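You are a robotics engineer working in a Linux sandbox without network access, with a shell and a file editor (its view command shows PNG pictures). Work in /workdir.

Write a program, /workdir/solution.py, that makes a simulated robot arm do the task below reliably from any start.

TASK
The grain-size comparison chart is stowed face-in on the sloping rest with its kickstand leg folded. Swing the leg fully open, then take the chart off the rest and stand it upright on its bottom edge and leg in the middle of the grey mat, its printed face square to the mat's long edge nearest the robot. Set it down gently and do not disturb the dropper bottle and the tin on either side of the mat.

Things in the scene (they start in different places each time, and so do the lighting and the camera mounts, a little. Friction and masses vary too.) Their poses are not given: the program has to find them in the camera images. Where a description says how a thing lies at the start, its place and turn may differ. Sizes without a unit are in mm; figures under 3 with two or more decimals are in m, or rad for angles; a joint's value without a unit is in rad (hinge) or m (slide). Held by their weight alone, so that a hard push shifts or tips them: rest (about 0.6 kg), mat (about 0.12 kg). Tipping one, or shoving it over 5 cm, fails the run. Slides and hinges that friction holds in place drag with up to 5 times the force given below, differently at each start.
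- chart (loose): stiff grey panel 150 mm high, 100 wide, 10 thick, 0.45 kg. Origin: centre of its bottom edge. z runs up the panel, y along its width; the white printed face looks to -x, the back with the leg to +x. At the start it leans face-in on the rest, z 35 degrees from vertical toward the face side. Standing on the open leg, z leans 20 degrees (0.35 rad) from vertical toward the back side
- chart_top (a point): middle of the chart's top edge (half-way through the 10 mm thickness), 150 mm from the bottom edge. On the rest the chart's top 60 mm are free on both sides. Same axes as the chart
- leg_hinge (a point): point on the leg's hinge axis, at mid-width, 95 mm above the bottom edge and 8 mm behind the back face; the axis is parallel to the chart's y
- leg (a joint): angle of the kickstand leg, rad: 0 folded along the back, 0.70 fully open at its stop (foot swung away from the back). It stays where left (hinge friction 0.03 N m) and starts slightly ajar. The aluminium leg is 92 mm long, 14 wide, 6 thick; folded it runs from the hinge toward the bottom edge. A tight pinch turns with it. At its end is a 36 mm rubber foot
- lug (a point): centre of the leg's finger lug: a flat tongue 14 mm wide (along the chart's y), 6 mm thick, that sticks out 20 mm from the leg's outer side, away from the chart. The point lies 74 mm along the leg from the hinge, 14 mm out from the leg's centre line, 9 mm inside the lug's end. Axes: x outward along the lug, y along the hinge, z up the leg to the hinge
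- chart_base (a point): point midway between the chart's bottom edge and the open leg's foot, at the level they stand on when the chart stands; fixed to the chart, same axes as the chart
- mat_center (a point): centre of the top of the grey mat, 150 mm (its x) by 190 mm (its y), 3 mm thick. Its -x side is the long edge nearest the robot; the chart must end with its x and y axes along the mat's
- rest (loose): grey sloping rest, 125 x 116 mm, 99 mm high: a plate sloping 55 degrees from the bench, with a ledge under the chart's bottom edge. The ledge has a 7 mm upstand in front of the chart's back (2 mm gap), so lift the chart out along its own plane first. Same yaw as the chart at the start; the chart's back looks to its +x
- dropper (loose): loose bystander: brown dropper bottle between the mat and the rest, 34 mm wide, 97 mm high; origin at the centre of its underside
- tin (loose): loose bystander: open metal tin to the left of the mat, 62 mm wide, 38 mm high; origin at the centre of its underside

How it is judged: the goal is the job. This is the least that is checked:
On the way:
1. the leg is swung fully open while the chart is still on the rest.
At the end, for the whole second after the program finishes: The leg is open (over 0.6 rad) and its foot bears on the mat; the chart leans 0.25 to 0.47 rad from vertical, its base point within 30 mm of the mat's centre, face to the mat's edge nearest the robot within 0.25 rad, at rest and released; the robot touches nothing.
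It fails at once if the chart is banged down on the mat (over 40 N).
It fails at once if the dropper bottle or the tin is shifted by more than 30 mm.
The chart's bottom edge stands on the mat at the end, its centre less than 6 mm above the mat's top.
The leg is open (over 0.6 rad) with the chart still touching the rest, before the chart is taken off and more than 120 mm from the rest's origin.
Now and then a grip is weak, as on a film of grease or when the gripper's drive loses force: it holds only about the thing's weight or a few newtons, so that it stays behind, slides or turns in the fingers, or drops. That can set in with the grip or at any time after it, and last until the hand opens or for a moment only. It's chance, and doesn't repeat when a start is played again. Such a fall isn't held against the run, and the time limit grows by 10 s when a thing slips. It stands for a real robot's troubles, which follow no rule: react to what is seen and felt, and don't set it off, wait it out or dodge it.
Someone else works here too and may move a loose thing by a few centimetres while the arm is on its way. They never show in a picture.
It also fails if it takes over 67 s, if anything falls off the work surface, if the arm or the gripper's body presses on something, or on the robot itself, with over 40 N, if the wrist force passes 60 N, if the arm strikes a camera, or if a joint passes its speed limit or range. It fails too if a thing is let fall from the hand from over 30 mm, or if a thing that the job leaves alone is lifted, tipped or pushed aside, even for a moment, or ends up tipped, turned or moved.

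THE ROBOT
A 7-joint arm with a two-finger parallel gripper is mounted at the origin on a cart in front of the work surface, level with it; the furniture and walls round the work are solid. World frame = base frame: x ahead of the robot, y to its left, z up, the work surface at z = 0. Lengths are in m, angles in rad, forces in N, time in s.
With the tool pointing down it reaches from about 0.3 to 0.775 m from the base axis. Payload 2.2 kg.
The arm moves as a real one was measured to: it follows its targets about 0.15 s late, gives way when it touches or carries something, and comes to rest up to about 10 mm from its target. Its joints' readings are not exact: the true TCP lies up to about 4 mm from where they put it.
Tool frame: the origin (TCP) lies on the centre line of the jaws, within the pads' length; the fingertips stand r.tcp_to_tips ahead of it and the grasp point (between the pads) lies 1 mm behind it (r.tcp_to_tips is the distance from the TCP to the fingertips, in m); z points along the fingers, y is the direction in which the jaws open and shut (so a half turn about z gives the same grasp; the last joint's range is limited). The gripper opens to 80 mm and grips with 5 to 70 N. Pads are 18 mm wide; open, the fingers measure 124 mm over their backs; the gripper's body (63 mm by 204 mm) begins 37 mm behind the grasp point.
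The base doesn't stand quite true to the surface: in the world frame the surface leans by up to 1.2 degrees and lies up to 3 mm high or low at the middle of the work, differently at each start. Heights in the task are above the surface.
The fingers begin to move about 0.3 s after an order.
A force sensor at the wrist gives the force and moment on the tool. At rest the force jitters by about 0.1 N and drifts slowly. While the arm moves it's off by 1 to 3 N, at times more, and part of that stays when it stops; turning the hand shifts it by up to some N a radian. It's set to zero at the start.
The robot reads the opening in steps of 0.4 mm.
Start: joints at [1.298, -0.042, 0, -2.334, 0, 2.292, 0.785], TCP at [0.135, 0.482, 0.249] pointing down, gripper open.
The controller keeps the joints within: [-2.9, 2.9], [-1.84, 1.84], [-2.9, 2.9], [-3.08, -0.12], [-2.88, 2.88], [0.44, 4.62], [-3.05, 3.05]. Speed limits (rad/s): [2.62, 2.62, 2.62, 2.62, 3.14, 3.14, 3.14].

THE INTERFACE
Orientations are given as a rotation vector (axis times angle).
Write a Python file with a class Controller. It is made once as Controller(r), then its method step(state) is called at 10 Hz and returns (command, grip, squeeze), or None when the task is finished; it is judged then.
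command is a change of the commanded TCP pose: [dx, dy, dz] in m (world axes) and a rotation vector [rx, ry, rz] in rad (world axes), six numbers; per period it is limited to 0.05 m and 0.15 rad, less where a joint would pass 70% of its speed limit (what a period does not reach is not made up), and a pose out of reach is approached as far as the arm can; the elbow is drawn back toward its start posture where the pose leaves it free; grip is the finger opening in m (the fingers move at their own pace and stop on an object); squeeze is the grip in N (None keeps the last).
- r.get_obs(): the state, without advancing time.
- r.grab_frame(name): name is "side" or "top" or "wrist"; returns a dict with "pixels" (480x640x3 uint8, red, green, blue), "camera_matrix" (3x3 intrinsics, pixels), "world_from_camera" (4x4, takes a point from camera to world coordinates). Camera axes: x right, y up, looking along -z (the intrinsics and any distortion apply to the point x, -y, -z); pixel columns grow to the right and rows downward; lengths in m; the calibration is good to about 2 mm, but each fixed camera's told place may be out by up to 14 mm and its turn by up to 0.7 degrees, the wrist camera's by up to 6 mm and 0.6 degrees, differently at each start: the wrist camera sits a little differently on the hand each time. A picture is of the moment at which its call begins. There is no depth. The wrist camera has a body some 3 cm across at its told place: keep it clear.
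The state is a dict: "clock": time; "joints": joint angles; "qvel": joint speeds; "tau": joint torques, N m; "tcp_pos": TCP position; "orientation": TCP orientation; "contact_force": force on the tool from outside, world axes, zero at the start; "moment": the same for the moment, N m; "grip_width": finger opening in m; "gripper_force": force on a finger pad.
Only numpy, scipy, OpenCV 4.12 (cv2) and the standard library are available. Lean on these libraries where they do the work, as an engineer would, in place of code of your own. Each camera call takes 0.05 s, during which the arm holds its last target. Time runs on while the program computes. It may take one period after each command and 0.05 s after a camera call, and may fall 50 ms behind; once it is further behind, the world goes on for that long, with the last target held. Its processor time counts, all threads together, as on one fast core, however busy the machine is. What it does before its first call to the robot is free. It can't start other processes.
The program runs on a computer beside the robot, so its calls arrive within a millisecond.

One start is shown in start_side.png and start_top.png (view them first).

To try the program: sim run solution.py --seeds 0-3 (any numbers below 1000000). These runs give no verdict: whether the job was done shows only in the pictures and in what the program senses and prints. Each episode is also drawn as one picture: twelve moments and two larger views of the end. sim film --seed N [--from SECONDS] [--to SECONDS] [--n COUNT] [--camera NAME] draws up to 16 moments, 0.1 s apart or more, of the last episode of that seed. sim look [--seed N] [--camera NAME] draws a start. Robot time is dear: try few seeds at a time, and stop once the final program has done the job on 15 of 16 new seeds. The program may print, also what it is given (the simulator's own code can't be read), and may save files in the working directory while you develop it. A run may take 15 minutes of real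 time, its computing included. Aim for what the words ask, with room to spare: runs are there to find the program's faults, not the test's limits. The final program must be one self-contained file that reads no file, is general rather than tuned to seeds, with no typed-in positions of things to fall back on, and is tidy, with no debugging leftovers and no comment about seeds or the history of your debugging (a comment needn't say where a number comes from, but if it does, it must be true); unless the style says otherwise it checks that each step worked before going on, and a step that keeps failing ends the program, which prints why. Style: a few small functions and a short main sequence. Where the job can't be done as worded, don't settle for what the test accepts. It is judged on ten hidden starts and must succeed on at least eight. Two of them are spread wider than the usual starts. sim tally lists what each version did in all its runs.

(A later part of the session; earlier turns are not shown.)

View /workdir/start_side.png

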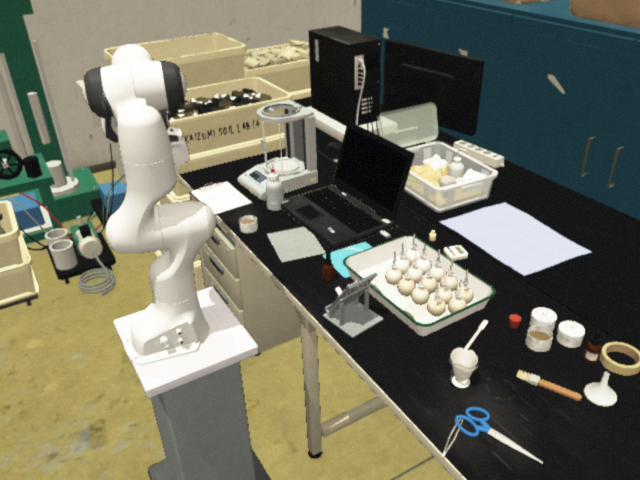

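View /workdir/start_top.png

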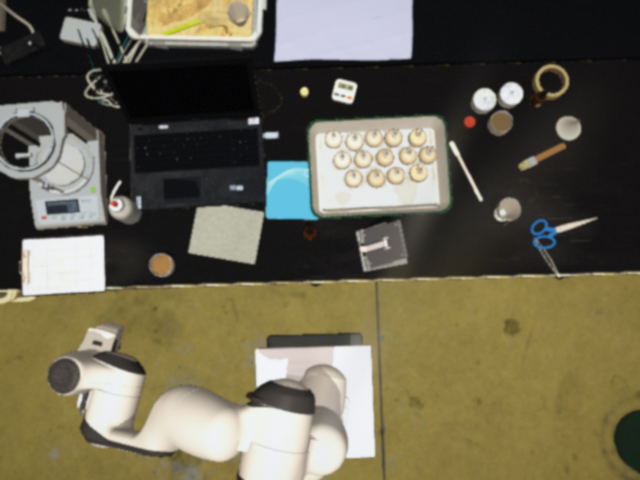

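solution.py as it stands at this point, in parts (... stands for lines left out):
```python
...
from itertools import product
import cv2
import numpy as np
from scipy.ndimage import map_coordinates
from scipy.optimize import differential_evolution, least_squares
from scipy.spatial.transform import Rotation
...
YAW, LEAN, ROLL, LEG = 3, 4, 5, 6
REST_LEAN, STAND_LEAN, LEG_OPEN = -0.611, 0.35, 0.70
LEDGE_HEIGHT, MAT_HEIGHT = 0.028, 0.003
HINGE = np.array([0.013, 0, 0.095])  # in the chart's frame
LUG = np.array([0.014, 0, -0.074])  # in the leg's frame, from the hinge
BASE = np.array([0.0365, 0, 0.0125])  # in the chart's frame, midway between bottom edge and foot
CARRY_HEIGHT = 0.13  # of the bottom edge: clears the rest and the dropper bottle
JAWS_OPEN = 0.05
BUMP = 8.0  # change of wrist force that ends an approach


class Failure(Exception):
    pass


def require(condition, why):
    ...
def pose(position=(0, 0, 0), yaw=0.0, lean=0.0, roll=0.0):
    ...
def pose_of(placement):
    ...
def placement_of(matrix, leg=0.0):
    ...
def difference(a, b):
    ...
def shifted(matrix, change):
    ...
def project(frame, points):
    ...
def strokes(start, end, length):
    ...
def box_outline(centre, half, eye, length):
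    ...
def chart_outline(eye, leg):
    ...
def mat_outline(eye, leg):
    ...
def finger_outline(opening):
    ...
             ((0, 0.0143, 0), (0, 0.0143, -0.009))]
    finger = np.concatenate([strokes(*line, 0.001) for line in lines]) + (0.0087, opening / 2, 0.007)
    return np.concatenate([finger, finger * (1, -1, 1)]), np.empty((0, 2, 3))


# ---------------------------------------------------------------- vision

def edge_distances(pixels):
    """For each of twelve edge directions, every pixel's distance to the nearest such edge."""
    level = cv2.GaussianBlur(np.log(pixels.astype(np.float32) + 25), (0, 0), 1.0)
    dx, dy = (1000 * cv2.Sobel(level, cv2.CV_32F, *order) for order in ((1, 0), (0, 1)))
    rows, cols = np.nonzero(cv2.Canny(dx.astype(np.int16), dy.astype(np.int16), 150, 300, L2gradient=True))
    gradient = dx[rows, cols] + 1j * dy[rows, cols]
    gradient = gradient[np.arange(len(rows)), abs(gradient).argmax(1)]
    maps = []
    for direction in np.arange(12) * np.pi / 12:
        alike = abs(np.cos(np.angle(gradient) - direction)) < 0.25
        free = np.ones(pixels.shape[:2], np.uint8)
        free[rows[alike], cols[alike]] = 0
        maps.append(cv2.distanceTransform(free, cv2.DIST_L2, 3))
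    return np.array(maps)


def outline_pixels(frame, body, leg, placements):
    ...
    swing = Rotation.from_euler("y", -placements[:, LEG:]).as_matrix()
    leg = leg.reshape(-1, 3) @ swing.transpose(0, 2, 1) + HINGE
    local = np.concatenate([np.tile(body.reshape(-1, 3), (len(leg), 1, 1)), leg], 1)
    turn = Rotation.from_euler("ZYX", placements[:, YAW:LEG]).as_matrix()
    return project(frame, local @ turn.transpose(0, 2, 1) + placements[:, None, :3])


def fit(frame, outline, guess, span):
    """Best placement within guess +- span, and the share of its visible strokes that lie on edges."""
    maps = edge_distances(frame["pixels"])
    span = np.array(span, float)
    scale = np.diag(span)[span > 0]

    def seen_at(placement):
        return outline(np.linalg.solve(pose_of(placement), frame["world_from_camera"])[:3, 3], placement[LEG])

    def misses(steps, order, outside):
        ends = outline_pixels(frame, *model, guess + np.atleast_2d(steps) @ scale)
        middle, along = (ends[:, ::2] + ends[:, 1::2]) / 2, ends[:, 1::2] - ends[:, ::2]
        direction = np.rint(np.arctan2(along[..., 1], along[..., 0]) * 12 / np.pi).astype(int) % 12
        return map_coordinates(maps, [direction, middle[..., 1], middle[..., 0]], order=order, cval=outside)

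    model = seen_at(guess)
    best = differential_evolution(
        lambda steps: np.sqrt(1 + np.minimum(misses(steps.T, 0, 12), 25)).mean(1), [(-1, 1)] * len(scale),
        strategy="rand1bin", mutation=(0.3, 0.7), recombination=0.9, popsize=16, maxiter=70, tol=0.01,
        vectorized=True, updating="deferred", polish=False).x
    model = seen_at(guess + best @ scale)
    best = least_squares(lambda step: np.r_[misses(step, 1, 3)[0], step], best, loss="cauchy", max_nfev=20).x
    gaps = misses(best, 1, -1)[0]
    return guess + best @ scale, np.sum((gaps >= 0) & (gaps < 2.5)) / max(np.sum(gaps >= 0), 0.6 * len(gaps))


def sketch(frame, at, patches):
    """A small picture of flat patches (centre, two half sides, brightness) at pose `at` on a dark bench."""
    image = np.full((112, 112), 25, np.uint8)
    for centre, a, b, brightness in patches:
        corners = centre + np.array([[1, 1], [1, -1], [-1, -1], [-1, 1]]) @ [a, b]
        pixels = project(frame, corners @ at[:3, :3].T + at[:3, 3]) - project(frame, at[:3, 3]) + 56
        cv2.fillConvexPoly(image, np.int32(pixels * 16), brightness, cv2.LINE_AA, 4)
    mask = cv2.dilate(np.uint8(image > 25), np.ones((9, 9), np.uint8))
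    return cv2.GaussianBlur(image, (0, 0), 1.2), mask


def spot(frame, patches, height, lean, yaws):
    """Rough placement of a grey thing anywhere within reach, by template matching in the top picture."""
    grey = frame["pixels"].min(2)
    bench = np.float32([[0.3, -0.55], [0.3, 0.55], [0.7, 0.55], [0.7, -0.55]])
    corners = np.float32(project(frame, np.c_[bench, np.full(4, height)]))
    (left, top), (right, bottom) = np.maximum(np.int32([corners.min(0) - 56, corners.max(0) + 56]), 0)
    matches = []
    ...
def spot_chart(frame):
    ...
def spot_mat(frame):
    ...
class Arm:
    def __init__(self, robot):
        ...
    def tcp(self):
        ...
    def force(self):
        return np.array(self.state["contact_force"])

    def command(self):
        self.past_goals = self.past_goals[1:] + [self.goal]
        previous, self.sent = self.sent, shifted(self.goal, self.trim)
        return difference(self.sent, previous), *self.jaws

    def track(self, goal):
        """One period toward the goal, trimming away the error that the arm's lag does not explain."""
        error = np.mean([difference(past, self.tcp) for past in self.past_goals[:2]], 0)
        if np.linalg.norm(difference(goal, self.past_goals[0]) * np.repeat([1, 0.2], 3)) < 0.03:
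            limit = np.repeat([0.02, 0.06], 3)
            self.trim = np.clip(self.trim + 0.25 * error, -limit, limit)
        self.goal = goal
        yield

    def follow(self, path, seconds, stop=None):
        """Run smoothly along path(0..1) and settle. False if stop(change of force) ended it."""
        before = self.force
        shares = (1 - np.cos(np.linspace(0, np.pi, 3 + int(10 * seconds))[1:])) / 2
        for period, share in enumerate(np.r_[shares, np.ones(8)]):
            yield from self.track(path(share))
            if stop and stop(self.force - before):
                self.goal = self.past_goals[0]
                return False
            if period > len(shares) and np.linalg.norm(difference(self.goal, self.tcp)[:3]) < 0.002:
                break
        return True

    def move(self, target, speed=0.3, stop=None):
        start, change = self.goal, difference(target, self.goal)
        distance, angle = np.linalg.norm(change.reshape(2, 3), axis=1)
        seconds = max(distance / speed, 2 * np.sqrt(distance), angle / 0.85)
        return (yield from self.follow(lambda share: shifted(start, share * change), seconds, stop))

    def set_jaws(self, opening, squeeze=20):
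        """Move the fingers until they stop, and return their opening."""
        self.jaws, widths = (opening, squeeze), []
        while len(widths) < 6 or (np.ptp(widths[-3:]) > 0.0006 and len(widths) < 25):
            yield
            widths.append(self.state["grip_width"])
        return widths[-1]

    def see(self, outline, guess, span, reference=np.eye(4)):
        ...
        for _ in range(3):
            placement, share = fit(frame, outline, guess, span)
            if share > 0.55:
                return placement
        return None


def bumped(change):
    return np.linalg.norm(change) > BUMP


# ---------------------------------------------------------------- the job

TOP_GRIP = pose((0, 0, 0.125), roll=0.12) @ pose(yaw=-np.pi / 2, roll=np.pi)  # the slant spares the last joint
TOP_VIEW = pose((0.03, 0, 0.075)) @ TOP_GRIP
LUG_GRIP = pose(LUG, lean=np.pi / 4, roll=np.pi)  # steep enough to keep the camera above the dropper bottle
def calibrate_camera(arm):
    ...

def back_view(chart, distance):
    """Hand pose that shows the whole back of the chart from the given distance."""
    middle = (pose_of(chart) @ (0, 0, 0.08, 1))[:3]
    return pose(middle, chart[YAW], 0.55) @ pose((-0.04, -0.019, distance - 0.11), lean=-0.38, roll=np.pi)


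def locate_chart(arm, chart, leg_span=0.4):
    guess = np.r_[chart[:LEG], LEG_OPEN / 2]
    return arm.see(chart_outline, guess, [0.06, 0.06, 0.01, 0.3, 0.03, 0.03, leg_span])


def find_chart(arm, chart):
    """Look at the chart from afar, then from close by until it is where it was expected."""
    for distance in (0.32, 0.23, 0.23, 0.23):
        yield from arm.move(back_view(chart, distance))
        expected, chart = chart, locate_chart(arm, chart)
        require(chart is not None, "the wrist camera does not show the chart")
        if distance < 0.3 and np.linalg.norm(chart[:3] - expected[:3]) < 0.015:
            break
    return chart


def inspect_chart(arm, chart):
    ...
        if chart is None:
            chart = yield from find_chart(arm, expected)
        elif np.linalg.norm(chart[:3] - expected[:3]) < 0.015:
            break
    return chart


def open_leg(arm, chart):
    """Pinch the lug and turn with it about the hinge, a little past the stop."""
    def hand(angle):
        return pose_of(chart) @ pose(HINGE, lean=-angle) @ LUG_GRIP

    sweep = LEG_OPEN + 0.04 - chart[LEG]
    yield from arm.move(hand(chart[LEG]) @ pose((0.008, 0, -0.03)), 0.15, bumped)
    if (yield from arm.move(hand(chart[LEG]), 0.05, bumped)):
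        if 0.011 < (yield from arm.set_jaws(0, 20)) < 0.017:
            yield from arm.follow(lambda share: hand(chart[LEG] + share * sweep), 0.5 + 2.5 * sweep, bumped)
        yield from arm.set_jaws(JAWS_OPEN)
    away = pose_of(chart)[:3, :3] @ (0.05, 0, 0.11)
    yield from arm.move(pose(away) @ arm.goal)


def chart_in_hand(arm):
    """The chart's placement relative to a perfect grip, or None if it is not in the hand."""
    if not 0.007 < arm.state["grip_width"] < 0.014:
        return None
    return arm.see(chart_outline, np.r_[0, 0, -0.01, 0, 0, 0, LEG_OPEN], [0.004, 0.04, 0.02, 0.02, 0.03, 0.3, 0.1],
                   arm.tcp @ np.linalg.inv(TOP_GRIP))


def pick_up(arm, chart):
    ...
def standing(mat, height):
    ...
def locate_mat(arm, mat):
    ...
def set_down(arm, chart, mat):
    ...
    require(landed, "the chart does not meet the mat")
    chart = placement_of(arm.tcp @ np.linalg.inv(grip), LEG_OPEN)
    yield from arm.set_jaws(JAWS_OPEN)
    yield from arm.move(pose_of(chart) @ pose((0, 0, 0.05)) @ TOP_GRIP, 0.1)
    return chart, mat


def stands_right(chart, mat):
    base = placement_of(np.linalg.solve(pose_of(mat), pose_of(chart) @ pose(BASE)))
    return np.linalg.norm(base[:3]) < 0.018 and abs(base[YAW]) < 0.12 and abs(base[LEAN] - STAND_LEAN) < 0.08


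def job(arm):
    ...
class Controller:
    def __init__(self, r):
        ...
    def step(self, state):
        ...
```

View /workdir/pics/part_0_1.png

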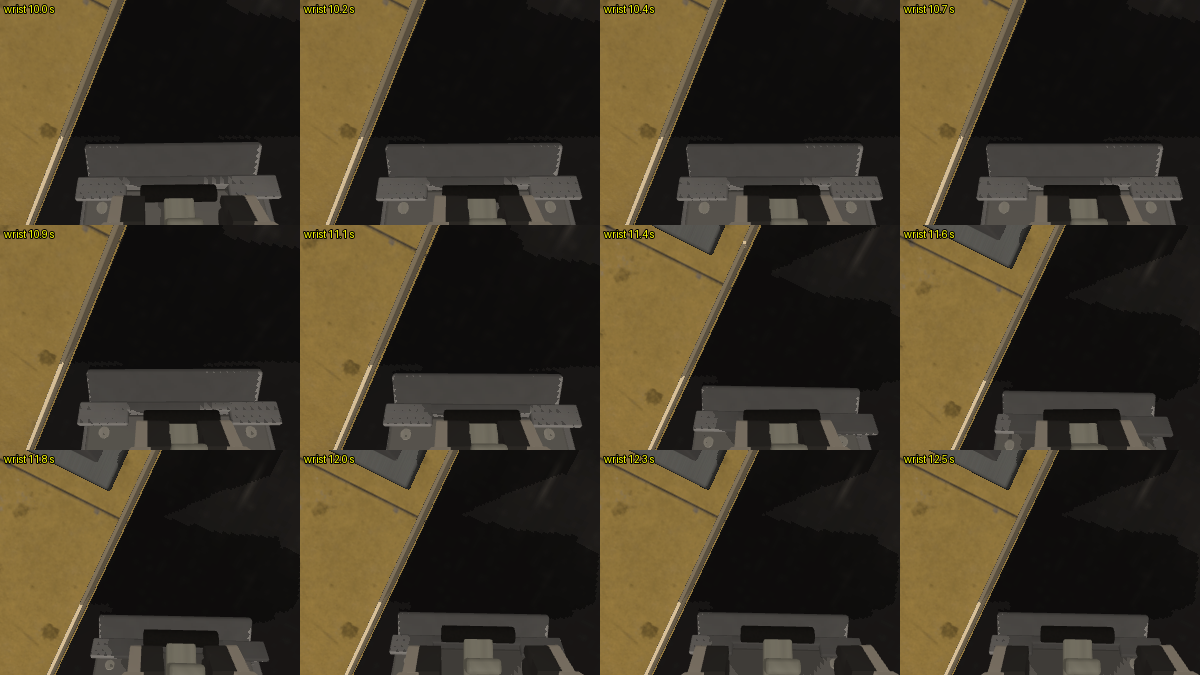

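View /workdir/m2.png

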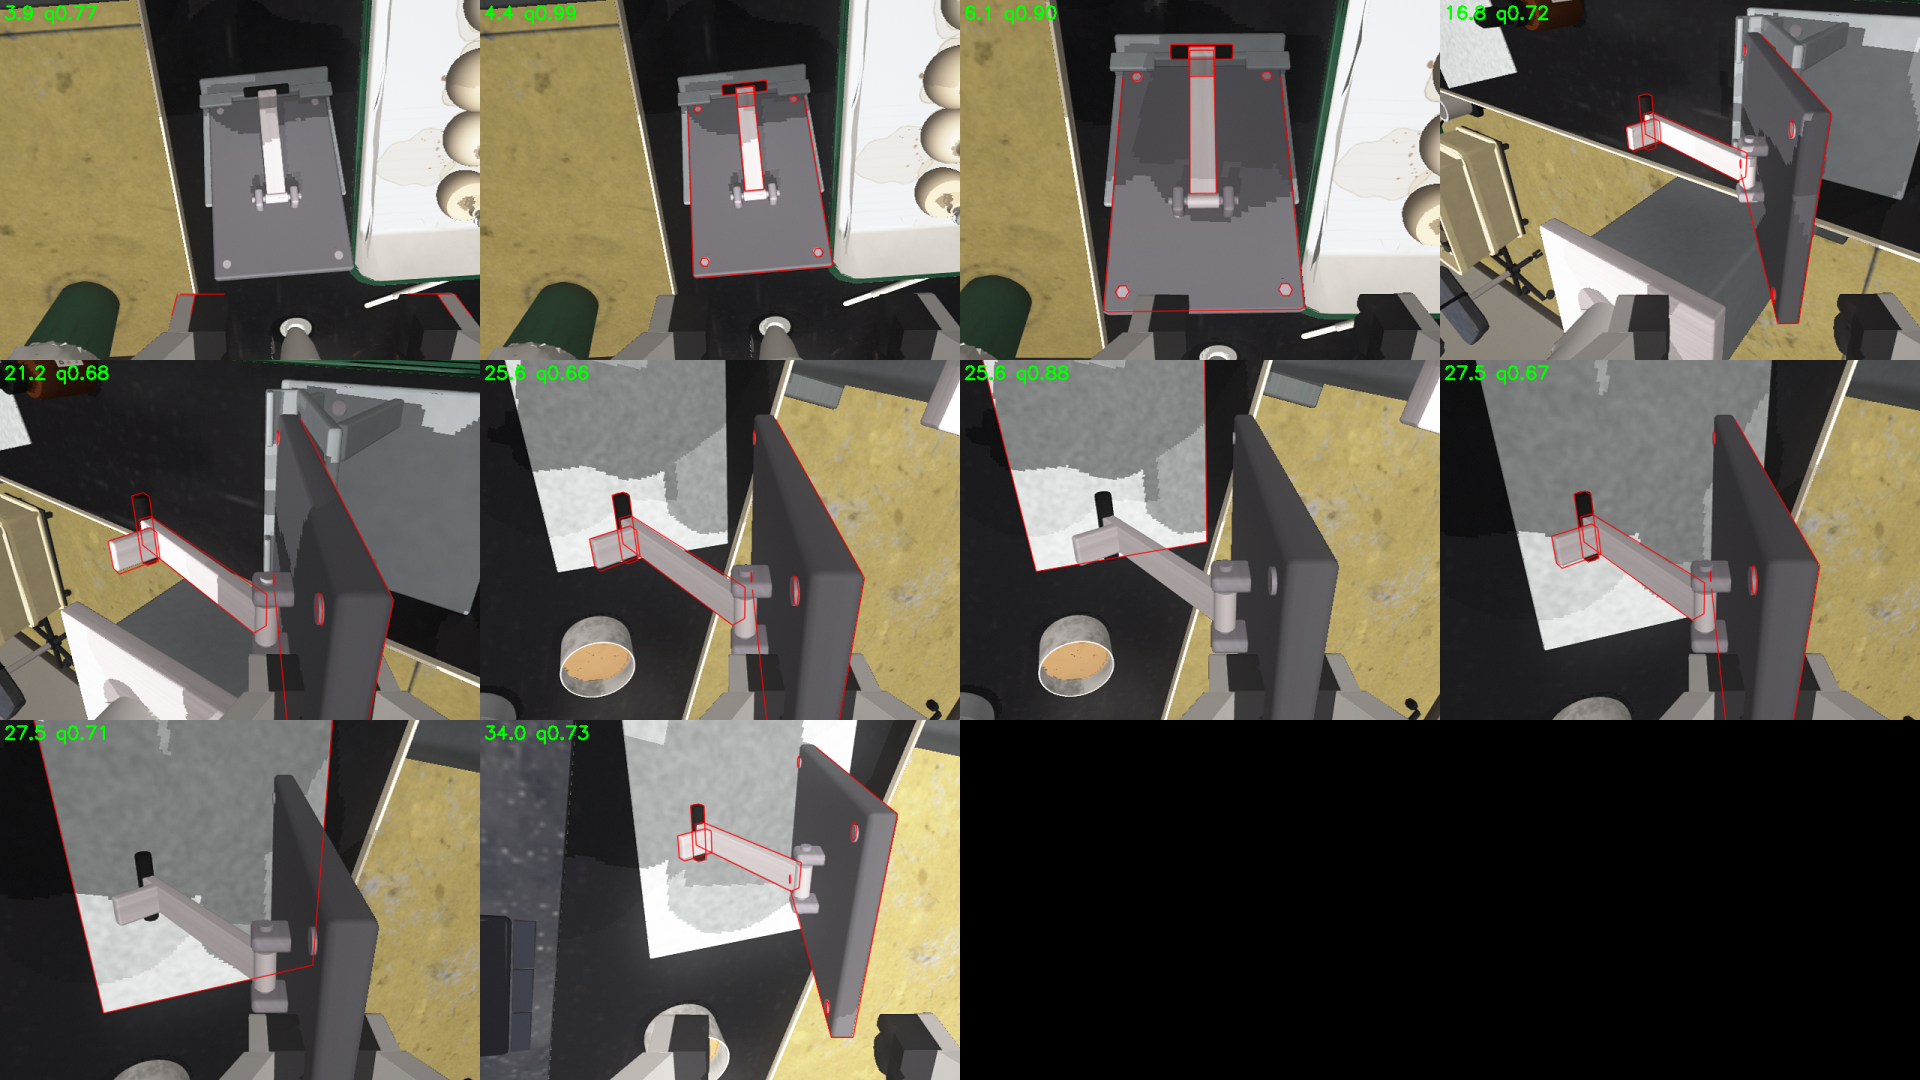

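```bash
cd /workdir; cat > hinge.py <<'E'
import sys,pickle,glob,os
from solution import *
np.set_printoptions(precision=1,suppress=True,linewidth=200,floatmode='fixed',sign=' ')
for n in sorted(glob.glob('d/r*.pkl'),key=os.path.getmtime)[-int(sys.argv[1]):]:
    L=pickle.load(open(n,'rb'));S=L['st']
    i=next(i for i,s in enumerate(S) if s[3]=='open_leg/follow');j=next(j for j in range(i,len(S)) if S[j][0]['grip_width']>.03)
    c=[f for f in L['fit'] if f['t']<S[i][0]['clock'] and f['n'][0]=='c'][-1]['x'];C=pose_of(c)
    T=[shifted(np.eye(4),np.r_[s[0]['tcp_pos'],s[0]['orientation']]) for s in S[i:j+1]]
    D=[np.linalg.inv(C)@t@np.linalg.inv(T[0])@C for t in T]
    h=np.array([(d@np.r_[HINGE,1])[:3]-HINGE for d in D])*1e3
    print(n,'q7max %.2f'%max(s[0]['joints'][6] for s in S),'end angle %.2f'%(c[LEG]-placement_of(D[-3])[LEAN]));print(np.vstack([h.T,[s[0]['contact_force'][2]-S[i-4][0]['contact_force'][2] for s in S[i:j+1]]])[:,::2])
E
python3 hinge.py 7
cat > bench.py <<'E'
import os;os.environ['OMP_NUM_THREADS']='1';os.environ['OPENBLAS_NUM_THREADS']='1'
import sys,pickle,glob,time
from multiprocessing import Pool
import solution as S,numpy as np
def one(n):
    o=[]
    for f in pickle.load(open(n,'rb'))['fit']:
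        if f['n'][0]=='<':continue
        t=time.process_time();r=[S.fit(f['f'],getattr(S,f['n']),f['g'],f['s']) for _ in range(6)];t=(time.process_time()-t)/6
        b=max(r,key=lambda a:a[1]);P=np.array([[0,0,0,1],[0,.05,.15 if f['n'][0]=='c' else 0,1]]).T
        e=[abs((S.pose_of(x)-S.pose_of(b[0]))@P).max()*1e3 for x,q in r]
        kind='mat' if f['n'][0]=='m' else 'hand' if abs(f['g'][0])<.1 else 'chart'
        o.append((kind,n,f['t'],e,[q for x,q in r],t))
    return o
o=sum(Pool(4).map(one,sorted(glob.glob('d/r*.pkl'),key=os.path.getmtime)[-int(sys.argv[1]):]),[])
for k in ('chart','hand','mat'):
    a=[x for x in o if x[0]==k];e=np.concatenate([x[3] for x in a]);q=np.concatenate([x[4] for x in a])
    print(k,len(e),'err pct',np.percentile(e,[50,90]).round(1),'bad',(e>6).sum(),'q good',np.percentile(q[e<=6],[0,5,50]).round(2),'t %.2f'%np.mean([x[5] for x in a]))
    for x in a:
        if max(x[3])>6:print('   ',x[1],round(x[2],1),np.round(x[3]),np.round(x[4],2))
E
python3 bench.py 7
```

```text
d/r45077.pkl q7max 2.45 end angle 0.75
[[-0.0 -0.1 -0.3 -0.0  0.7  1.1  1.4  2.6  4.9  4.7  2.4  0.9  0.5  0.5  1.9  3.2]
 [-0.0  0.0  0.2  0.8  2.1  3.0  3.3  4.1  4.4  5.5  4.1  2.5  1.3  1.1 -0.1 -2.1]
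 [ 0.0 -0.0 -0.0  0.0  0.5  0.6  0.9  2.1  4.5  5.6  5.3  3.8  1.6  1.3  1.5  2.7]
 [ 1.1  1.1 -0.7 -1.5 -3.5 -4.9 -4.9 -5.2 -3.5 -4.7 -3.1 -3.5 -3.5 -3.7  1.5  1.5]]
d/r29291.pkl q7max 2.49 end angle 0.67
[[-0.0 -0.1 -0.4 -0.3  0.4  0.6  1.0  1.2  2.0  4.1  2.5  3.4  4.3]
 [-0.0  0.1 -0.2  0.1  0.6  1.5  2.4  3.1  4.6  4.9  4.8  2.8  0.7]
 [-0.0 -0.0 -0.0 -0.1  0.1  0.5  0.8  1.5  2.9  4.9  5.0  4.4  5.3]
 [ 1.2  1.6  0.7 -0.4 -2.2 -2.8 -4.7 -5.3 -4.6 -7.7 -7.3 -0.3 -0.7]]
d/r37850.pkl q7max 2.88 end angle 0.75
[[ 0.0 -0.1 -0.3  0.1  0.8  1.6  2.1  3.2  5.9  6.9  3.6  1.0  0.1 -0.1 -0.0 -0.0  0.1  0.2  2.5]
 [ 0.0  0.0  0.3  0.7  2.2  3.2  3.6  4.1  4.7  4.5  3.0  1.3  0.7  0.8  0.7  0.7  0.6  0.5 -0.6]
 [-0.0 -0.0  0.0  0.2  0.6  0.6  1.2  3.0  5.7  6.2  3.7  1.2  2.3  2.9  2.8  2.8  2.8  2.8  1.4]
 [ 1.1  0.8 -0.4 -1.5 -2.8 -4.0 -3.1 -4.5 -3.8 -3.9 -3.8 -2.9 -2.8 -3.7 -4.1 -4.1 -4.1 -4.3  0.4]]
d/r42285.pkl q7max 2.88 end angle 0.37
[[ 0.0 -0.0 -0.0  1.1  2.1  3.3  4.3  4.9  5.8]
 [ 0.0 -0.1 -0.1  0.7  2.3  3.5  3.2  1.0  0.1]
 [ 0.0  0.1  0.1  0.4  0.8  1.5  3.1  3.2  5.8]
 [ 1.1  0.2 -1.5 -4.3 -5.2 -6.9 -5.0 -0.2 -0.0]]
d/r43927.pkl q7max 2.80 end angle 0.75
[[-0.0 -0.0 -0.3  0.1  1.5  1.3  1.8  2.2  3.9  6.3  5.1  2.7  1.1  0.5  0.4  1.2  1.7]
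 [ 0.0 -0.0 -0.2  0.1  1.3  2.8  2.9  2.9  3.0  3.3  3.6  2.2  1.0  0.3  0.2 -0.8 -2.2]
 [ 0.0 -0.0  0.0 -0.0  0.3  0.6  1.1  1.9  3.8  6.5  6.5  5.0  2.9  1.7  1.8  2.2  3.6]
 [ 0.9  1.0 -0.4  0.1 -4.0 -4.2 -4.3 -4.6 -4.4 -4.2 -4.2 -3.3 -2.7 -3.3 -3.6 -0.3 -0.1]]
d/r69688.pkl q7max 2.72 end angle 0.71
[[ 0.0 -0.0 -0.5 -1.8 -0.6  0.5  0.2  0.2  0.1  0.7  1.7  0.8  0.4  1.9  2.7]
 [ 0.0  0.0 -0.3 -0.6 -0.4  1.4  2.5  3.0  3.0  3.2  3.4  4.5  4.3  2.3  0.0]
 [-0.0 -0.0 -0.1 -0.3 -0.3  0.4  0.7  0.9  1.2  1.9  3.0  4.8  5.7  5.7  6.9]
 [ 1.0  2.1  0.9  1.0  0.1 -2.7 -3.6 -4.0 -3.7 -5.1 -4.9 -7.0 -7.2  0.6  0.0]]
d/r73031.pkl q7max 2.86 end angle 0.75
[[-0.0 -0.1 -0.3 -0.2  1.0  1.0  1.5  2.4  4.2  4.9  2.4  0.8  0.1  0.1  1.0  1.9]
 [ 0.0  0.0  0.2  0.7  1.6  2.9  3.1  4.0  4.8  5.3  4.2  2.4  1.1  0.9 -0.4 -2.2]
 [-0.0 -0.0 -0.0 -0.1  0.3  0.1  0.2  1.4  3.9  5.7  4.6  2.9  1.2  1.1  1.7  3.4]
 [ 1.2  1.4  0.7  0.7 -2.3 -2.7 -2.4 -4.4 -3.4 -4.6 -2.6 -3.1 -3.6 -3.4  0.9  1.0]]
chart 192 err pct [0.6 1.9] bad 2 q good [0.56 0.66 0.8 ] t 0.26
    d/r43927.pkl 27.3 [10.  3. 10.  3.  3.  0.] [0.53 0.61 0.5  0.59 0.56 0.64]
hand 132 err pct [0.7 2.6] bad 1 q good [0.57 0.59 0.67] t 0.23
    d/r29291.pkl 21.2 [ 1.  2.  1. 11.  0.  1.] [0.68 0.69 0.67 0.64 0.71 0.66]
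mat 96 err pct [0.5 5.9] bad 10 q good [0.57 0.63 0.73] t 0.14
    d/r42285.pkl 44.4 [ 0.  0. 35.  0.  0. 35.] [0.71 0.71 0.56 0.71 0.71 0.57]
    d/r43927.pkl 39.4 [0. 4. 6. 4. 6. 5.] [0.67 0.62 0.57 0.64 0.57 0.62]
    d/r69688.pkl 29.4 [37.  0.  1.  1.  0.  1.] [0.43 0.66 0.66 0.66 0.66 0.66]
    d/r69688.pkl 29.4 [34.  0.  1.  1.  1. 36.] [0.52 0.66 0.66 0.66 0.66 0.43]
    d/r69688.pkl 29.4 [ 0.  2.  0.  0.  1. 34.] [0.66 0.66 0.66 0.66 0.66 0.52]
    d/r73031.pkl 29.3 [ 0.  0.  1. 32. 33. 33.] [0.63 0.63 0.63 0.49 0.37 0.43]
```

```bash
cd /workdir; python3 - <<'E'
s=open('solution.py').read()
def rep(a,b):
    global s
    assert s.count(a)==1,a
    s=s.replace(a,b)
def between(a,b,new):
    global s
    i=s.index(a);j=s.index(b,i);s=s[:i]+new+s[j:]
between("def fit(","def sketch(",'''def fit(frame, outline, guess, span):
    """Best placement within guess +- span, and the share of its visible strokes that lie on edges."""
    maps = edge_distances(frame["pixels"], frame["hidden"])
    scale = np.diag(span)[np.array(span) > 0]

    def model_at(step):
        placement = guess + step @ scale
        return outline(np.linalg.solve(pose_of(placement), frame["world_from_camera"])[:3, 3], placement[LEG])

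    def misses(model, steps, order, outside):
        ends = outline_pixels(frame, *model, guess + np.atleast_2d(steps) @ scale)
        middle, along = (ends[:, ::2] + ends[:, 1::2]) / 2, ends[:, 1::2] - ends[:, ::2]
        direction = np.rint(np.arctan2(along[..., 1], along[..., 0]) * 12 / np.pi).astype(int) % 12
        return map_coordinates(maps, [direction, middle[..., 1], middle[..., 0]], order=order, cval=outside)

    def search():
        model = model_at(np.zeros(len(scale)))
        return differential_evolution(
            lambda steps: np.sqrt(1 + np.minimum(misses(model, steps.T, 0, 12), 25)).mean(1),
            [(-1, 1)] * len(scale), strategy="rand1bin", mutation=(0.3, 0.7), recombination=0.9,
            popsize=16, maxiter=70, vectorized=True, updating="deferred", polish=False).x

    def refine(start):
        model = model_at(start)
        best = least_squares(lambda step: np.r_[misses(model, step, 1, 3)[0], 2 * step], start,
                             loss="cauchy", f_scale=1.5, max_nfev=20).x
        gaps = misses(model, best, 1, -1)[0]
        visible = gaps[gaps >= 0]
        return guess + best @ scale, np.sum(visible < 2.5) / max(len(visible), 0.5 * len(gaps))

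    fits = [refine(np.zeros(len(scale)))]
    for _ in range(4):  # until the two best answers agree
        fits = sorted(fits + [refine(search())], key=lambda answer: -answer[1])
        if fits[0][1] > GOOD_FIT and np.linalg.norm(fits[0][0][:3] - fits[1][0][:3]) < 0.004:
            break
    return fits[0]


''')
rep("def edge_distances(pixels):","def edge_distances(pixels, hidden):")
rep('''    rows, cols = np.nonzero(cv2.Canny(dx.astype(np.int16), dy.astype(np.int16), 150, 300, L2gradient=True))
''','''    edges = cv2.Canny(dx.astype(np.int16), dy.astype(np.int16), 150, 300, L2gradient=True)
    rows, cols = np.nonzero(cv2.fillPoly(edges, hidden, 0))
''')
rep("BUMP = 8.0 ","GOOD_FIT = 0.5  # least share of an outline that must lie on edges of the picture\nBUMP = 8.0 ")
between("    def track(","    def set_jaws",'''    def track(self, goal):
        """One period toward the goal. When slow, trim away the error that the arm's lag does not explain."""
        error = np.mean([difference(past, self.tcp) for past in self.past_goals[:2]], 0)
        if np.linalg.norm(difference(goal, self.past_goals[0]) * np.repeat([1, 0.2], 3)) < 0.04:
            limit = np.repeat([0.02, 0.08], 3)
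            self.trim = np.clip(self.trim + 0.2 * error, -limit, limit)
        self.goal = goal
        yield

    def follow(self, path, seconds, stop=None, within=0.002):
        """Run smoothly along path(0..1) and settle. False if stop(change of force) ended it."""
        before = self.force
        shares = (1 - np.cos(np.linspace(0, np.pi, 3 + int(10 * seconds))[1:])) / 2
        for period, share in enumerate(np.r_[shares, np.ones(8)]):
            yield from self.track(path(share))
            if stop and stop(self.force - before):
                self.goal = self.past_goals[0]
                return False
            if period >= len(shares) and np.linalg.norm(difference(self.goal, self.tcp)[:3]) < within:
                break
        return True

    def move(self, target, speed=0.3, stop=None, within=0.002):
        start, change = self.goal, difference(target, self.goal)
        distance, angle = np.linalg.norm(change.reshape(2, 3), axis=1)
        seconds = max(distance / speed, 2.5 * np.sqrt(distance), angle / 0.85)
        return (yield from self.follow(lambda share: shifted(start, share * change), seconds, stop, within))

''')
between("    def see(","def bumped",'''    def see(self, outline, guess, span, reference=np.eye(4), behind=()):
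        """Placement of an outline in the reference frame by the wrist camera, or None if it is not there.

        `behind` holds the corners of things in the way, whose edges are ignored.
        """
        frame = dict(self.robot.grab_frame("wrist"))
        camera = pose(-self.tcp[:3, :3] @ self.camera_error) @ frame["world_from_camera"]
        frame["world_from_camera"] = np.linalg.solve(reference, camera)
        frame["hidden"] = [cv2.convexHull(np.int32(project(frame, corners))) for corners in behind]
        placement, share = fit(frame, outline, guess, span)
        return placement if share > GOOD_FIT else None


''')
between("def locate_chart","def find_chart",'''def locate_chart(arm, chart):
    return arm.see(chart_outline, np.r_[chart[:LEG], LEG_OPEN / 2], [0.06, 0.06, 0.012, 0.3, 0.08, 0.03, 0.4])


def locate_mat(arm, mat, chart_pose):
    panel = np.array(list(product((-0.008, 0.008), (-0.054, 0.054), (-0.004, 0.154), [1])))
    seen = arm.see(mat_outline, mat, [0.07, 0.07, 0.008, 0.3, 0.02, 0.02, 0], behind=[panel @ chart_pose[:3].T])
    require(seen is not None, "the wrist camera does not show the mat")
    return seen


''')
between("def open_leg","def chart_in_hand",'''def swing_leg(arm, chart):
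    """Turn the pinched leg a little past its stop, holding the hinge down so that the chart stays seated."""
    hinge, sweep = pose_of(chart) @ pose(HINGE), LEG_OPEN + 0.04 - chart[LEG]
    pinch = np.linalg.solve(hinge, arm.tcp)

    def path(share):
        drift = difference(arm.tcp @ np.linalg.inv(pinch), hinge)[:3]
        return pose(-0.5 * drift) @ hinge @ pose((-0.001, 0, -0.001), lean=-share * sweep) @ pinch

    yield from arm.follow(path, 0.5 + 4 * sweep, lambda change: bumped(change / 2), within=0.005)


def open_leg(arm, chart):
    grip = pose_of(chart) @ pose(HINGE, lean=-chart[LEG]) @ LUG_GRIP
    above = grip @ pose((0.008, 0, -0.03))
    if (yield from arm.move(above, 0.13, bumped, ROUGHLY)) and (yield from arm.move(grip, 0.035, bumped)):
        if 0.011 < (yield from arm.set_jaws(0, 20)) < 0.017:
            yield from swing_leg(arm, chart)
        yield from arm.set_jaws(JAWS_OPEN)
    away = pose_of(chart)[:3, :3] @ (0.05, 0, 0.11)
    yield from arm.move(pose(away) @ arm.goal, within=ROUGHLY)


''')
between("def chart_in_hand","def stands_right",'''def holding(arm):
    return 0.007 < arm.state["grip_width"] < 0.014


def chart_in_hand(arm):
    """The chart's placement relative to a perfect grip, or None if it is not seen there."""
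    span = [0.003, 0.035, 0.03, 0.02, 0.02, 0.25, 0.06]
    return arm.see(chart_outline, np.r_[np.zeros(6), LEG_OPEN], span, arm.tcp @ np.linalg.inv(TOP_GRIP))


def pick_up(arm, chart):
    """Grip the top edge and lift along the chart's plane. True if the chart came along."""
    def hand(rise, back=0.0):
        return pose_of(chart) @ pose((back, 0, rise)) @ TOP_GRIP

    if (yield from arm.move(hand(0.05), 0.1, bumped, ROUGHLY)) and (yield from arm.move(hand(0), 0.05, bumped)):
        yield from arm.set_jaws(0, 70)
        if holding(arm):
            yield from arm.move(hand(0.02), 0.03, within=0.004)
            held = chart_in_hand(arm)
            if holding(arm) and held is not None and held[2] > -0.008:
                return True
            yield from arm.move(hand(0, -0.003), 0.02, landed)
        yield from arm.set_jaws(JAWS_OPEN)
    yield from arm.move(hand(0.05), 0.1, within=ROUGHLY)
    return False


def standing(mat, height):
    """The chart's pose with its base over the mat's centre, leaning so that the bottom edge lands first."""
    return pose(mat[:3] + (0, 0, height), mat[YAW], STAND_LEAN - 0.02) @ pose(-BASE)


def set_down(arm, chart, mat):
    """Carry the chart over the bottle and lower it until the mat takes its weight."""
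    grip = TOP_GRIP
    yield from arm.move(pose((*chart[:2], CARRY_HEIGHT), chart[YAW]) @ grip, 0.12, within=0.02)
    for height in (CARRY_HEIGHT, 0.02):
        yield from arm.move(standing(mat, height) @ grip, 0.25, within=0.006)
        require(holding(arm), "the chart fell out of the hand")
        held = chart_in_hand(arm)
        if held is not None:
            grip = np.linalg.solve(pose_of(held), TOP_GRIP)
        mat = locate_mat(arm, mat, arm.tcp @ np.linalg.inv(grip))
    yield from arm.move(standing(mat, 0.012) @ grip, 0.05, within=0.005)
    require(not (yield from arm.move(standing(mat, -0.02) @ grip, 0.012, landed)), "the chart does not meet the mat")
    chart = placement_of(arm.tcp @ np.linalg.inv(grip), LEG_OPEN)
    yield from arm.set_jaws(JAWS_OPEN)
    yield from arm.move(pose_of(chart) @ pose((0, 0, 0.05)) @ TOP_GRIP, 0.1, within=ROUGHLY)
    return chart, mat


''')
rep('''    return np.linalg.norm(change) > BUMP
''','''    return np.linalg.norm(change) > BUMP


def landed(change):
    return change[2] > CHART_WEIGHT
''')
rep("JAWS_OPEN = 0.05\n","CHART_WEIGHT = 4.4\nJAWS_OPEN = 0.05\nROUGHLY = 0.01  # tolerance at waypoints\n")
open('solution.py','w').write(s)
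E
mkdir -p old; mv d/r*.pkl old/; ./go 7-14; python3 hinge.py 8
```

```text
seed 7: ran (34.18 s, 3.03 s of it while the program computed)
  peaks (forces smoothed over 0.04 s; joint_speed as a share of its limit): {'wrist_N': 6.14, 'joint_speed': 0.55}
  printed:
    spot [ 0.439 -0.225  1.508]
    spot [ 0.439  0.249 -0.15 ]
      4.1 fit <lamb [ 0.8 -1.4 -3.5] [0. 0. 0. 0.] q 0.74
      4.5 fit chart [ 431.5 -220.6   23.6] [ 1.587 -0.625  0.004  0.127] q 0.96
      5.8 fit chart [ 432.2 -219.    24.2] [ 1.61  -0.637 -0.015  0.123] q 0.94
     16.9 fit chart [ 430.3 -216.3   25.3] [ 1.595 -0.631 -0.015  0.701] q 0.80
     21.7 fit chart [-0.4  0.1 -1.7] [-0.008  0.002 -0.002  0.706] q 0.77
     26.0 fit chart [ 0.2 -0.1 -1.7] [-0.006 -0.004 -0.004  0.708] q 0.66
     26.0 fit mat_o [432.2 252.2   6.5] [-0.107 -0.012  0.017  0.   ] q 0.62
     27.6 fit chart [-0.  -0.3 -1.4] [-0.001 -0.002 -0.002  0.709] q 0.63
     27.6 fit mat_o [432.1 251.2   7. ] [-0.108 -0.013  0.018  0.   ] q 0.61
     29.9 stopped [-0.88  -1.583 -0.809] [0.434 0.25  0.128]
     32.6 fit chart [392.4 256.8   7.7] [-0.084  0.337  0.031  0.707] q 0.71
    Done: the chart stands on the mat.
    log 39562
seed 8: ran (35.48 s, 3.13 s of it while the program computed)
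  peaks (forces smoothed over 0.04 s; joint_speed as a share of its limit): {'wrist_N': 7.66, 'joint_speed': 0.47}; upsets: ['mat was moved 16 mm at 27.6 s']
  printed:
    spot [ 0.413 -0.159  1.808]
    spot [ 0.433  0.142 -0.15 ]
      3.9 fit <lamb [-0.9 -2.  -3.9] [0. 0. 0. 0.] q 0.80
      4.3 fit chart [ 415.  -144.2   22.3] [ 1.875 -0.625 -0.001  0.058] q 0.96
      5.6 fit chart [ 414.  -143.1   25.6] [ 1.862 -0.632  0.009  0.044] q 0.92
     17.1 fit chart [ 414.4 -142.9   28.2] [ 1.864 -0.611  0.003  0.685] q 0.76
     22.2 fit chart [-0.9 -1.8  0.3] [0.007 0.009 0.001 0.687] q 0.69
     26.5 fit chart [-0.1 -1.3 -1.2] [-0.     0.001 -0.004  0.693] q 0.68
     26.5 fit mat_o [434.  151.9   0.9] [-0.167  0.006 -0.004  0.   ] q 0.65
     28.1 fit chart [-0.3  0.3 -2.6] [-0.012 -0.    -0.003  0.704] q 0.68
     28.1 fit mat_o [468.  160.    1.9] [-0.202 -0.008 -0.012  0.   ] q 0.52
     31.2 stopped [2.819 2.499 0.577] [0.471 0.158 0.122]
     33.9 fit chart [427.6 166.5   2.5] [-0.192  0.354  0.     0.698] q 0.79
    Done: the chart stands on the mat.
    log 51192
seed 9: ran (34.89 s, 2.84 s of it while the program computed)
  peaks (forces smoothed over 0.04 s; joint_speed as a share of its limit): {'wrist_N': 5.69, 'joint_speed': 0.56}; upsets: ['mat was moved 22 mm at 27.5 s']
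  printed:
    spot [ 0.436 -0.212  1.358]
    spot [ 0.447  0.292 -0.15 ]
      4.0 fit <lamb [ 0.5  2.7 -3.6] [0. 0. 0. 0.] q 0.83
      4.4 fit chart [ 419.5 -206.8   26.6] [ 1.428 -0.62   0.008  0.173] q 0.94
      5.9 fit chart [ 419.  -206.7   27.1] [ 1.407 -0.627  0.026  0.177] q 0.93
     16.8 fit chart [ 418.7 -206.1   28.3] [ 1.403 -0.604  0.004  0.693] q 0.73
     22.3 fit chart [-0.6 -1.1  1.6] [0.01  0.007 0.001 0.691] q 0.68
     26.5 fit chart [ 0.1 -0.8  0.3] [ 0.007 -0.005 -0.007  0.696] q 0.68
     26.5 fit mat_o [429.3 287.8  -0.3] [-0.063  0.001 -0.001  0.   ] q 0.55
     28.0 fit chart [-0.2 -0.1  0.2] [ 0.    -0.001 -0.001  0.698] q 0.71
     28.0 fit mat_o [410.5 273.9   3.5] [-0.062  0.009 -0.005  0.   ] q 0.62
     30.6 stopped [-0.857  0.12   0.732] [0.41  0.272 0.119]
     33.3 fit chart [369.9 274.    0.3] [-0.066  0.355 -0.016  0.699] q 0.70
    Done: the chart stands on the mat.
    log 51571
seed 10: ran (34.14 s, 3.09 s of it while the program computed)
  peaks (forces smoothed over 0.04 s; joint_speed as a share of its limit): {'wrist_N': 6.93, 'joint_speed': 0.54}
  printed:
    spot [ 0.411 -0.158  1.658]
    spot [ 0.451  0.237 -0.   ]
      3.8 fit <lamb [-3.4 -3.2  0.7] [0. 0. 0. 0.] q 0.97
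      4.2 fit chart [ 410.4 -159.3   24.9] [ 1.757 -0.634  0.015  0.044] q 0.92
      5.6 fit chart [ 410.4 -158.2   27.4] [ 1.736 -0.645  0.03   0.04 ] q 0.88
     17.1 fit chart [ 411.1 -154.3   30.2] [ 1.739 -0.644  0.01   0.678] q 0.68
     21.6 fit chart [-0.7  3.3 -2.5] [-0.013  0.003  0.003  0.716] q 0.66
     25.6 fit chart [-0.1  1.  -0.9] [ 0.001 -0.001 -0.002  0.703] q 0.68
     25.6 fit mat_o [455.7 228.6   4.1] [ 0.053 -0.016 -0.015  0.   ] q 0.71
     27.0 fit chart [-0.1  0.8 -0.7] [-0.    -0.001 -0.003  0.702] q 0.65
     27.0 fit mat_o [455.2 227.9   4.4] [ 0.051 -0.016 -0.015  0.   ] q 0.61
     29.4 stopped [ 1.718 -0.697  1.319] [0.457 0.224 0.126]
     32.5 fit chart [415.9 223.4   4.8] [0.069 0.349 0.011 0.705] q 0.79
    Done: the chart stands on the mat.
    log 36821
seed 11: ran (35.21 s, 2.86 s of it while the program computed)
  peaks (forces smoothed over 0.04 s; joint_speed as a share of its limit): {'wrist_N': 7.11, 'joint_speed': 0.49}
  printed:
    spot [ 0.398 -0.247  1.358]
    spot [ 0.408  0.336 -0.15 ]
      4.1 fit <lamb [-4.5  1.7 -0.8] [0. 0. 0. 0.] q 0.97
      4.5 fit chart [ 420.2 -242.9   24.4] [ 1.364 -0.618 -0.033  0.115] q 0.93
      6.1 fit chart [ 419.4 -242.4   25.7] [ 1.357 -0.62  -0.028  0.115] q 0.89
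     17.3 fit chart [ 416.3 -241.4   24.7] [ 1.368 -0.608 -0.006  0.701] q 0.73
     22.5 fit chart [-0.5 -0.5 -1.4] [-0.003  0.    -0.013  0.694] q 0.65
     26.9 fit chart [-0.3 -1.  -0.8] [-0.    -0.    -0.01   0.698] q 0.66
     26.9 fit mat_o [428.5 343.2  -3.2] [-0.09  -0.002  0.001  0.   ] q 0.94
     28.4 fit chart [-0.9 -0.1 -1.8] [-0.004  0.001 -0.011  0.71 ] q 0.67
     28.4 fit mat_o [429.9 344.8  -4.2] [-0.091 -0.    -0.015  0.   ] q 0.62
     30.8 stopped [ 0.641  0.053 -0.235] [0.434 0.342 0.116]
     33.5 fit chart [392.  345.5  -2.2] [-0.085  0.34  -0.002  0.696] q 0.64
    Done: the chart stands on the mat.
    log 73092
seed 12: ran (34.33 s, 2.77 s of it while the program computed)
  peaks (forces smoothed over 0.04 s; joint_speed as a share of its limit): {'wrist_N': 7.23, 'joint_speed': 0.53}
  printed:
    spot [ 0.418 -0.19   1.508]
    spot [ 0.44  0.25 -0.3 ]
      4.0 fit <lamb [ 2.7  0.1 -5.3] [0. 0. 0. 0.] q 0.74
      4.5 fit chart [ 417.6 -196.1   29.3] [ 1.537 -0.604 -0.01   0.072] q 0.98
      5.7 fit chart [ 418.2 -195.7   29.1] [ 1.536 -0.609 -0.008  0.058] q 0.91
     17.3 fit chart [ 418.1 -193.2   30.8] [ 1.526 -0.611 -0.023  0.692] q 0.75
     22.0 fit chart [-0.  -1.2 -0.4] [0.009 0.    0.002 0.691] q 0.67
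     26.2 fit chart [ 0.1 -0.5 -1. ] [-0.     0.     0.003  0.701] q 0.63
     26.2 fit mat_o [438.2 237.8   0.8] [-0.35  -0.012  0.001  0.   ] q 0.82
     27.8 fit chart [ 0.2 -0.5 -1. ] [0.001 0.001 0.007 0.7  ] q 0.57
     27.8 fit mat_o [437.8 237.3   0.9] [-0.348 -0.013  0.005  0.   ] q 0.63
     30.0 stopped [-0.036 -0.628  0.397] [0.44  0.238 0.121]
     32.7 fit chart [400.5 252.3   0.4] [-0.356  0.328  0.003  0.707] q 0.63
    Done: the chart stands on the mat.
    log 68256
seed 13: ran (35.27 s, 3.22 s of it while the program computed)
  peaks (forces smoothed over 0.04 s; joint_speed as a share of its limit): {'wrist_N': 6.89, 'joint_speed': 0.55}; upsets: ['mat was moved 32 mm at 25.3 s']
  printed:
    spot [ 0.428 -0.221  1.658]
    spot [ 0.461  0.259 -0.15 ]
      4.1 fit <lamb [ 0.3  3.1 -4.6] [0. 0. 0. 0.] q 1.00
      4.5 fit chart [ 410.4 -220.    25.3] [ 1.754 -0.632  0.008  0.115] q 0.93
      6.0 fit chart [ 410.  -220.2   25.4] [ 1.752 -0.636  0.008  0.113] q 0.91
     17.3 fit chart [ 411.1 -220.8   25.9] [ 1.743 -0.628  0.007  0.708] q 0.76
     22.0 fit chart [-0.8 -0.7  2.3] [ 0.013  0.007 -0.001  0.699] q 0.68
     26.2 fit chart [-0.3 -0.8  2.6] [0.011 0.005 0.001 0.694] q 0.65
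     26.2 fit mat_o [478.1 213.3   9.1] [-0.032  0.    -0.002  0.   ] q 0.54
     27.6 fit chart [-0.2 -1.1  2.2] [ 0.015  0.003 -0.002  0.698] q 0.58
     27.6 fit mat_o [426.6 219.7   4.8] [-0.147  0.01   0.006  0.   ] q 0.57
     30.7 stopped [ 2.662 -2.619  2.488] [0.425 0.219 0.123]
     33.4 fit chart [384.9 227.2   5.6] [-0.179  0.365  0.002  0.705] q 0.68
    Done: the chart stands on the mat.
    log 81390
seed 14: ran (36.07 s, 3.52 s of it while the program computed)
  peaks (forces smoothed over 0.04 s; joint_speed as a share of its limit): {'wrist_N': 6.91, 'joint_speed': 0.47}
  printed:
    spot [ 0.423 -0.247  1.358]
    spot [0.448 0.341 0.15 ]
      4.2 fit <lamb [-2.2  2.  -3. ] [0. 0. 0. 0.] q 1.00
      4.6 fit chart [ 423.2 -249.1   27.4] [ 1.423 -0.62   0.005  0.076] q 0.98
      5.8 fit chart [ 423.9 -248.9   28.1] [ 1.43  -0.627 -0.001  0.074] q 0.88
     17.2 fit chart [ 424.1 -248.1   28.6] [ 1.406 -0.613 -0.008  0.709] q 0.53
     22.9 fit chart [-0.2 -0.9 -0.5] [-0.    -0.001 -0.002  0.699] q 0.61
     27.3 fit chart [ 0.4 -0.7 -1.5] [-0.002 -0.008 -0.006  0.707] q 0.63
     27.3 fit mat_o [455.2 327.7  -0.5] [ 0.129 -0.006 -0.011  0.   ] q 0.85
     28.8 fit chart [ 0.7 -1.1 -0.8] [ 0.    -0.008 -0.004  0.702] q 0.66
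     28.8 fit mat_o [454.9 328.1  -0.5] [ 0.126 -0.007 -0.012  0.   ] q 0.64
     31.3 stopped [-0.221  0.242  0.926] [0.456 0.328 0.119]
     34.5 fit chart [414.8 321.6  -0.7] [ 0.116  0.329 -0.01   0.701] q 0.76
    Done: the chart stands on the mat.
    log 81684
seed 7 drawn, picture: /workdir/pics/film_18_7.png
seed 8 drawn, picture: /workdir/pics/film_18_8.png
seed 9 drawn, picture: /workdir/pics/film_18_9.png
seed 10 drawn, picture: /workdir/pics/film_18_10.png
seed 11 drawn, picture: /workdir/pics/film_18_11.png
seed 12 drawn, picture: /workdir/pics/film_18_12.png
seed 13 drawn, picture: /workdir/pics/film_18_13.png
seed 14 drawn, picture: /workdir/pics/film_18_14.png
8 run
Traceback (most recent call last):
  File "/workdir/hinge.py", line 6, in <module>
    i=next(i for i,s in enumerate(S) if s[3]=='open_leg/follow');j=next(j for j in range(i,len(S)) if S[j][0]['grip_width']>.03)
StopIteration
```

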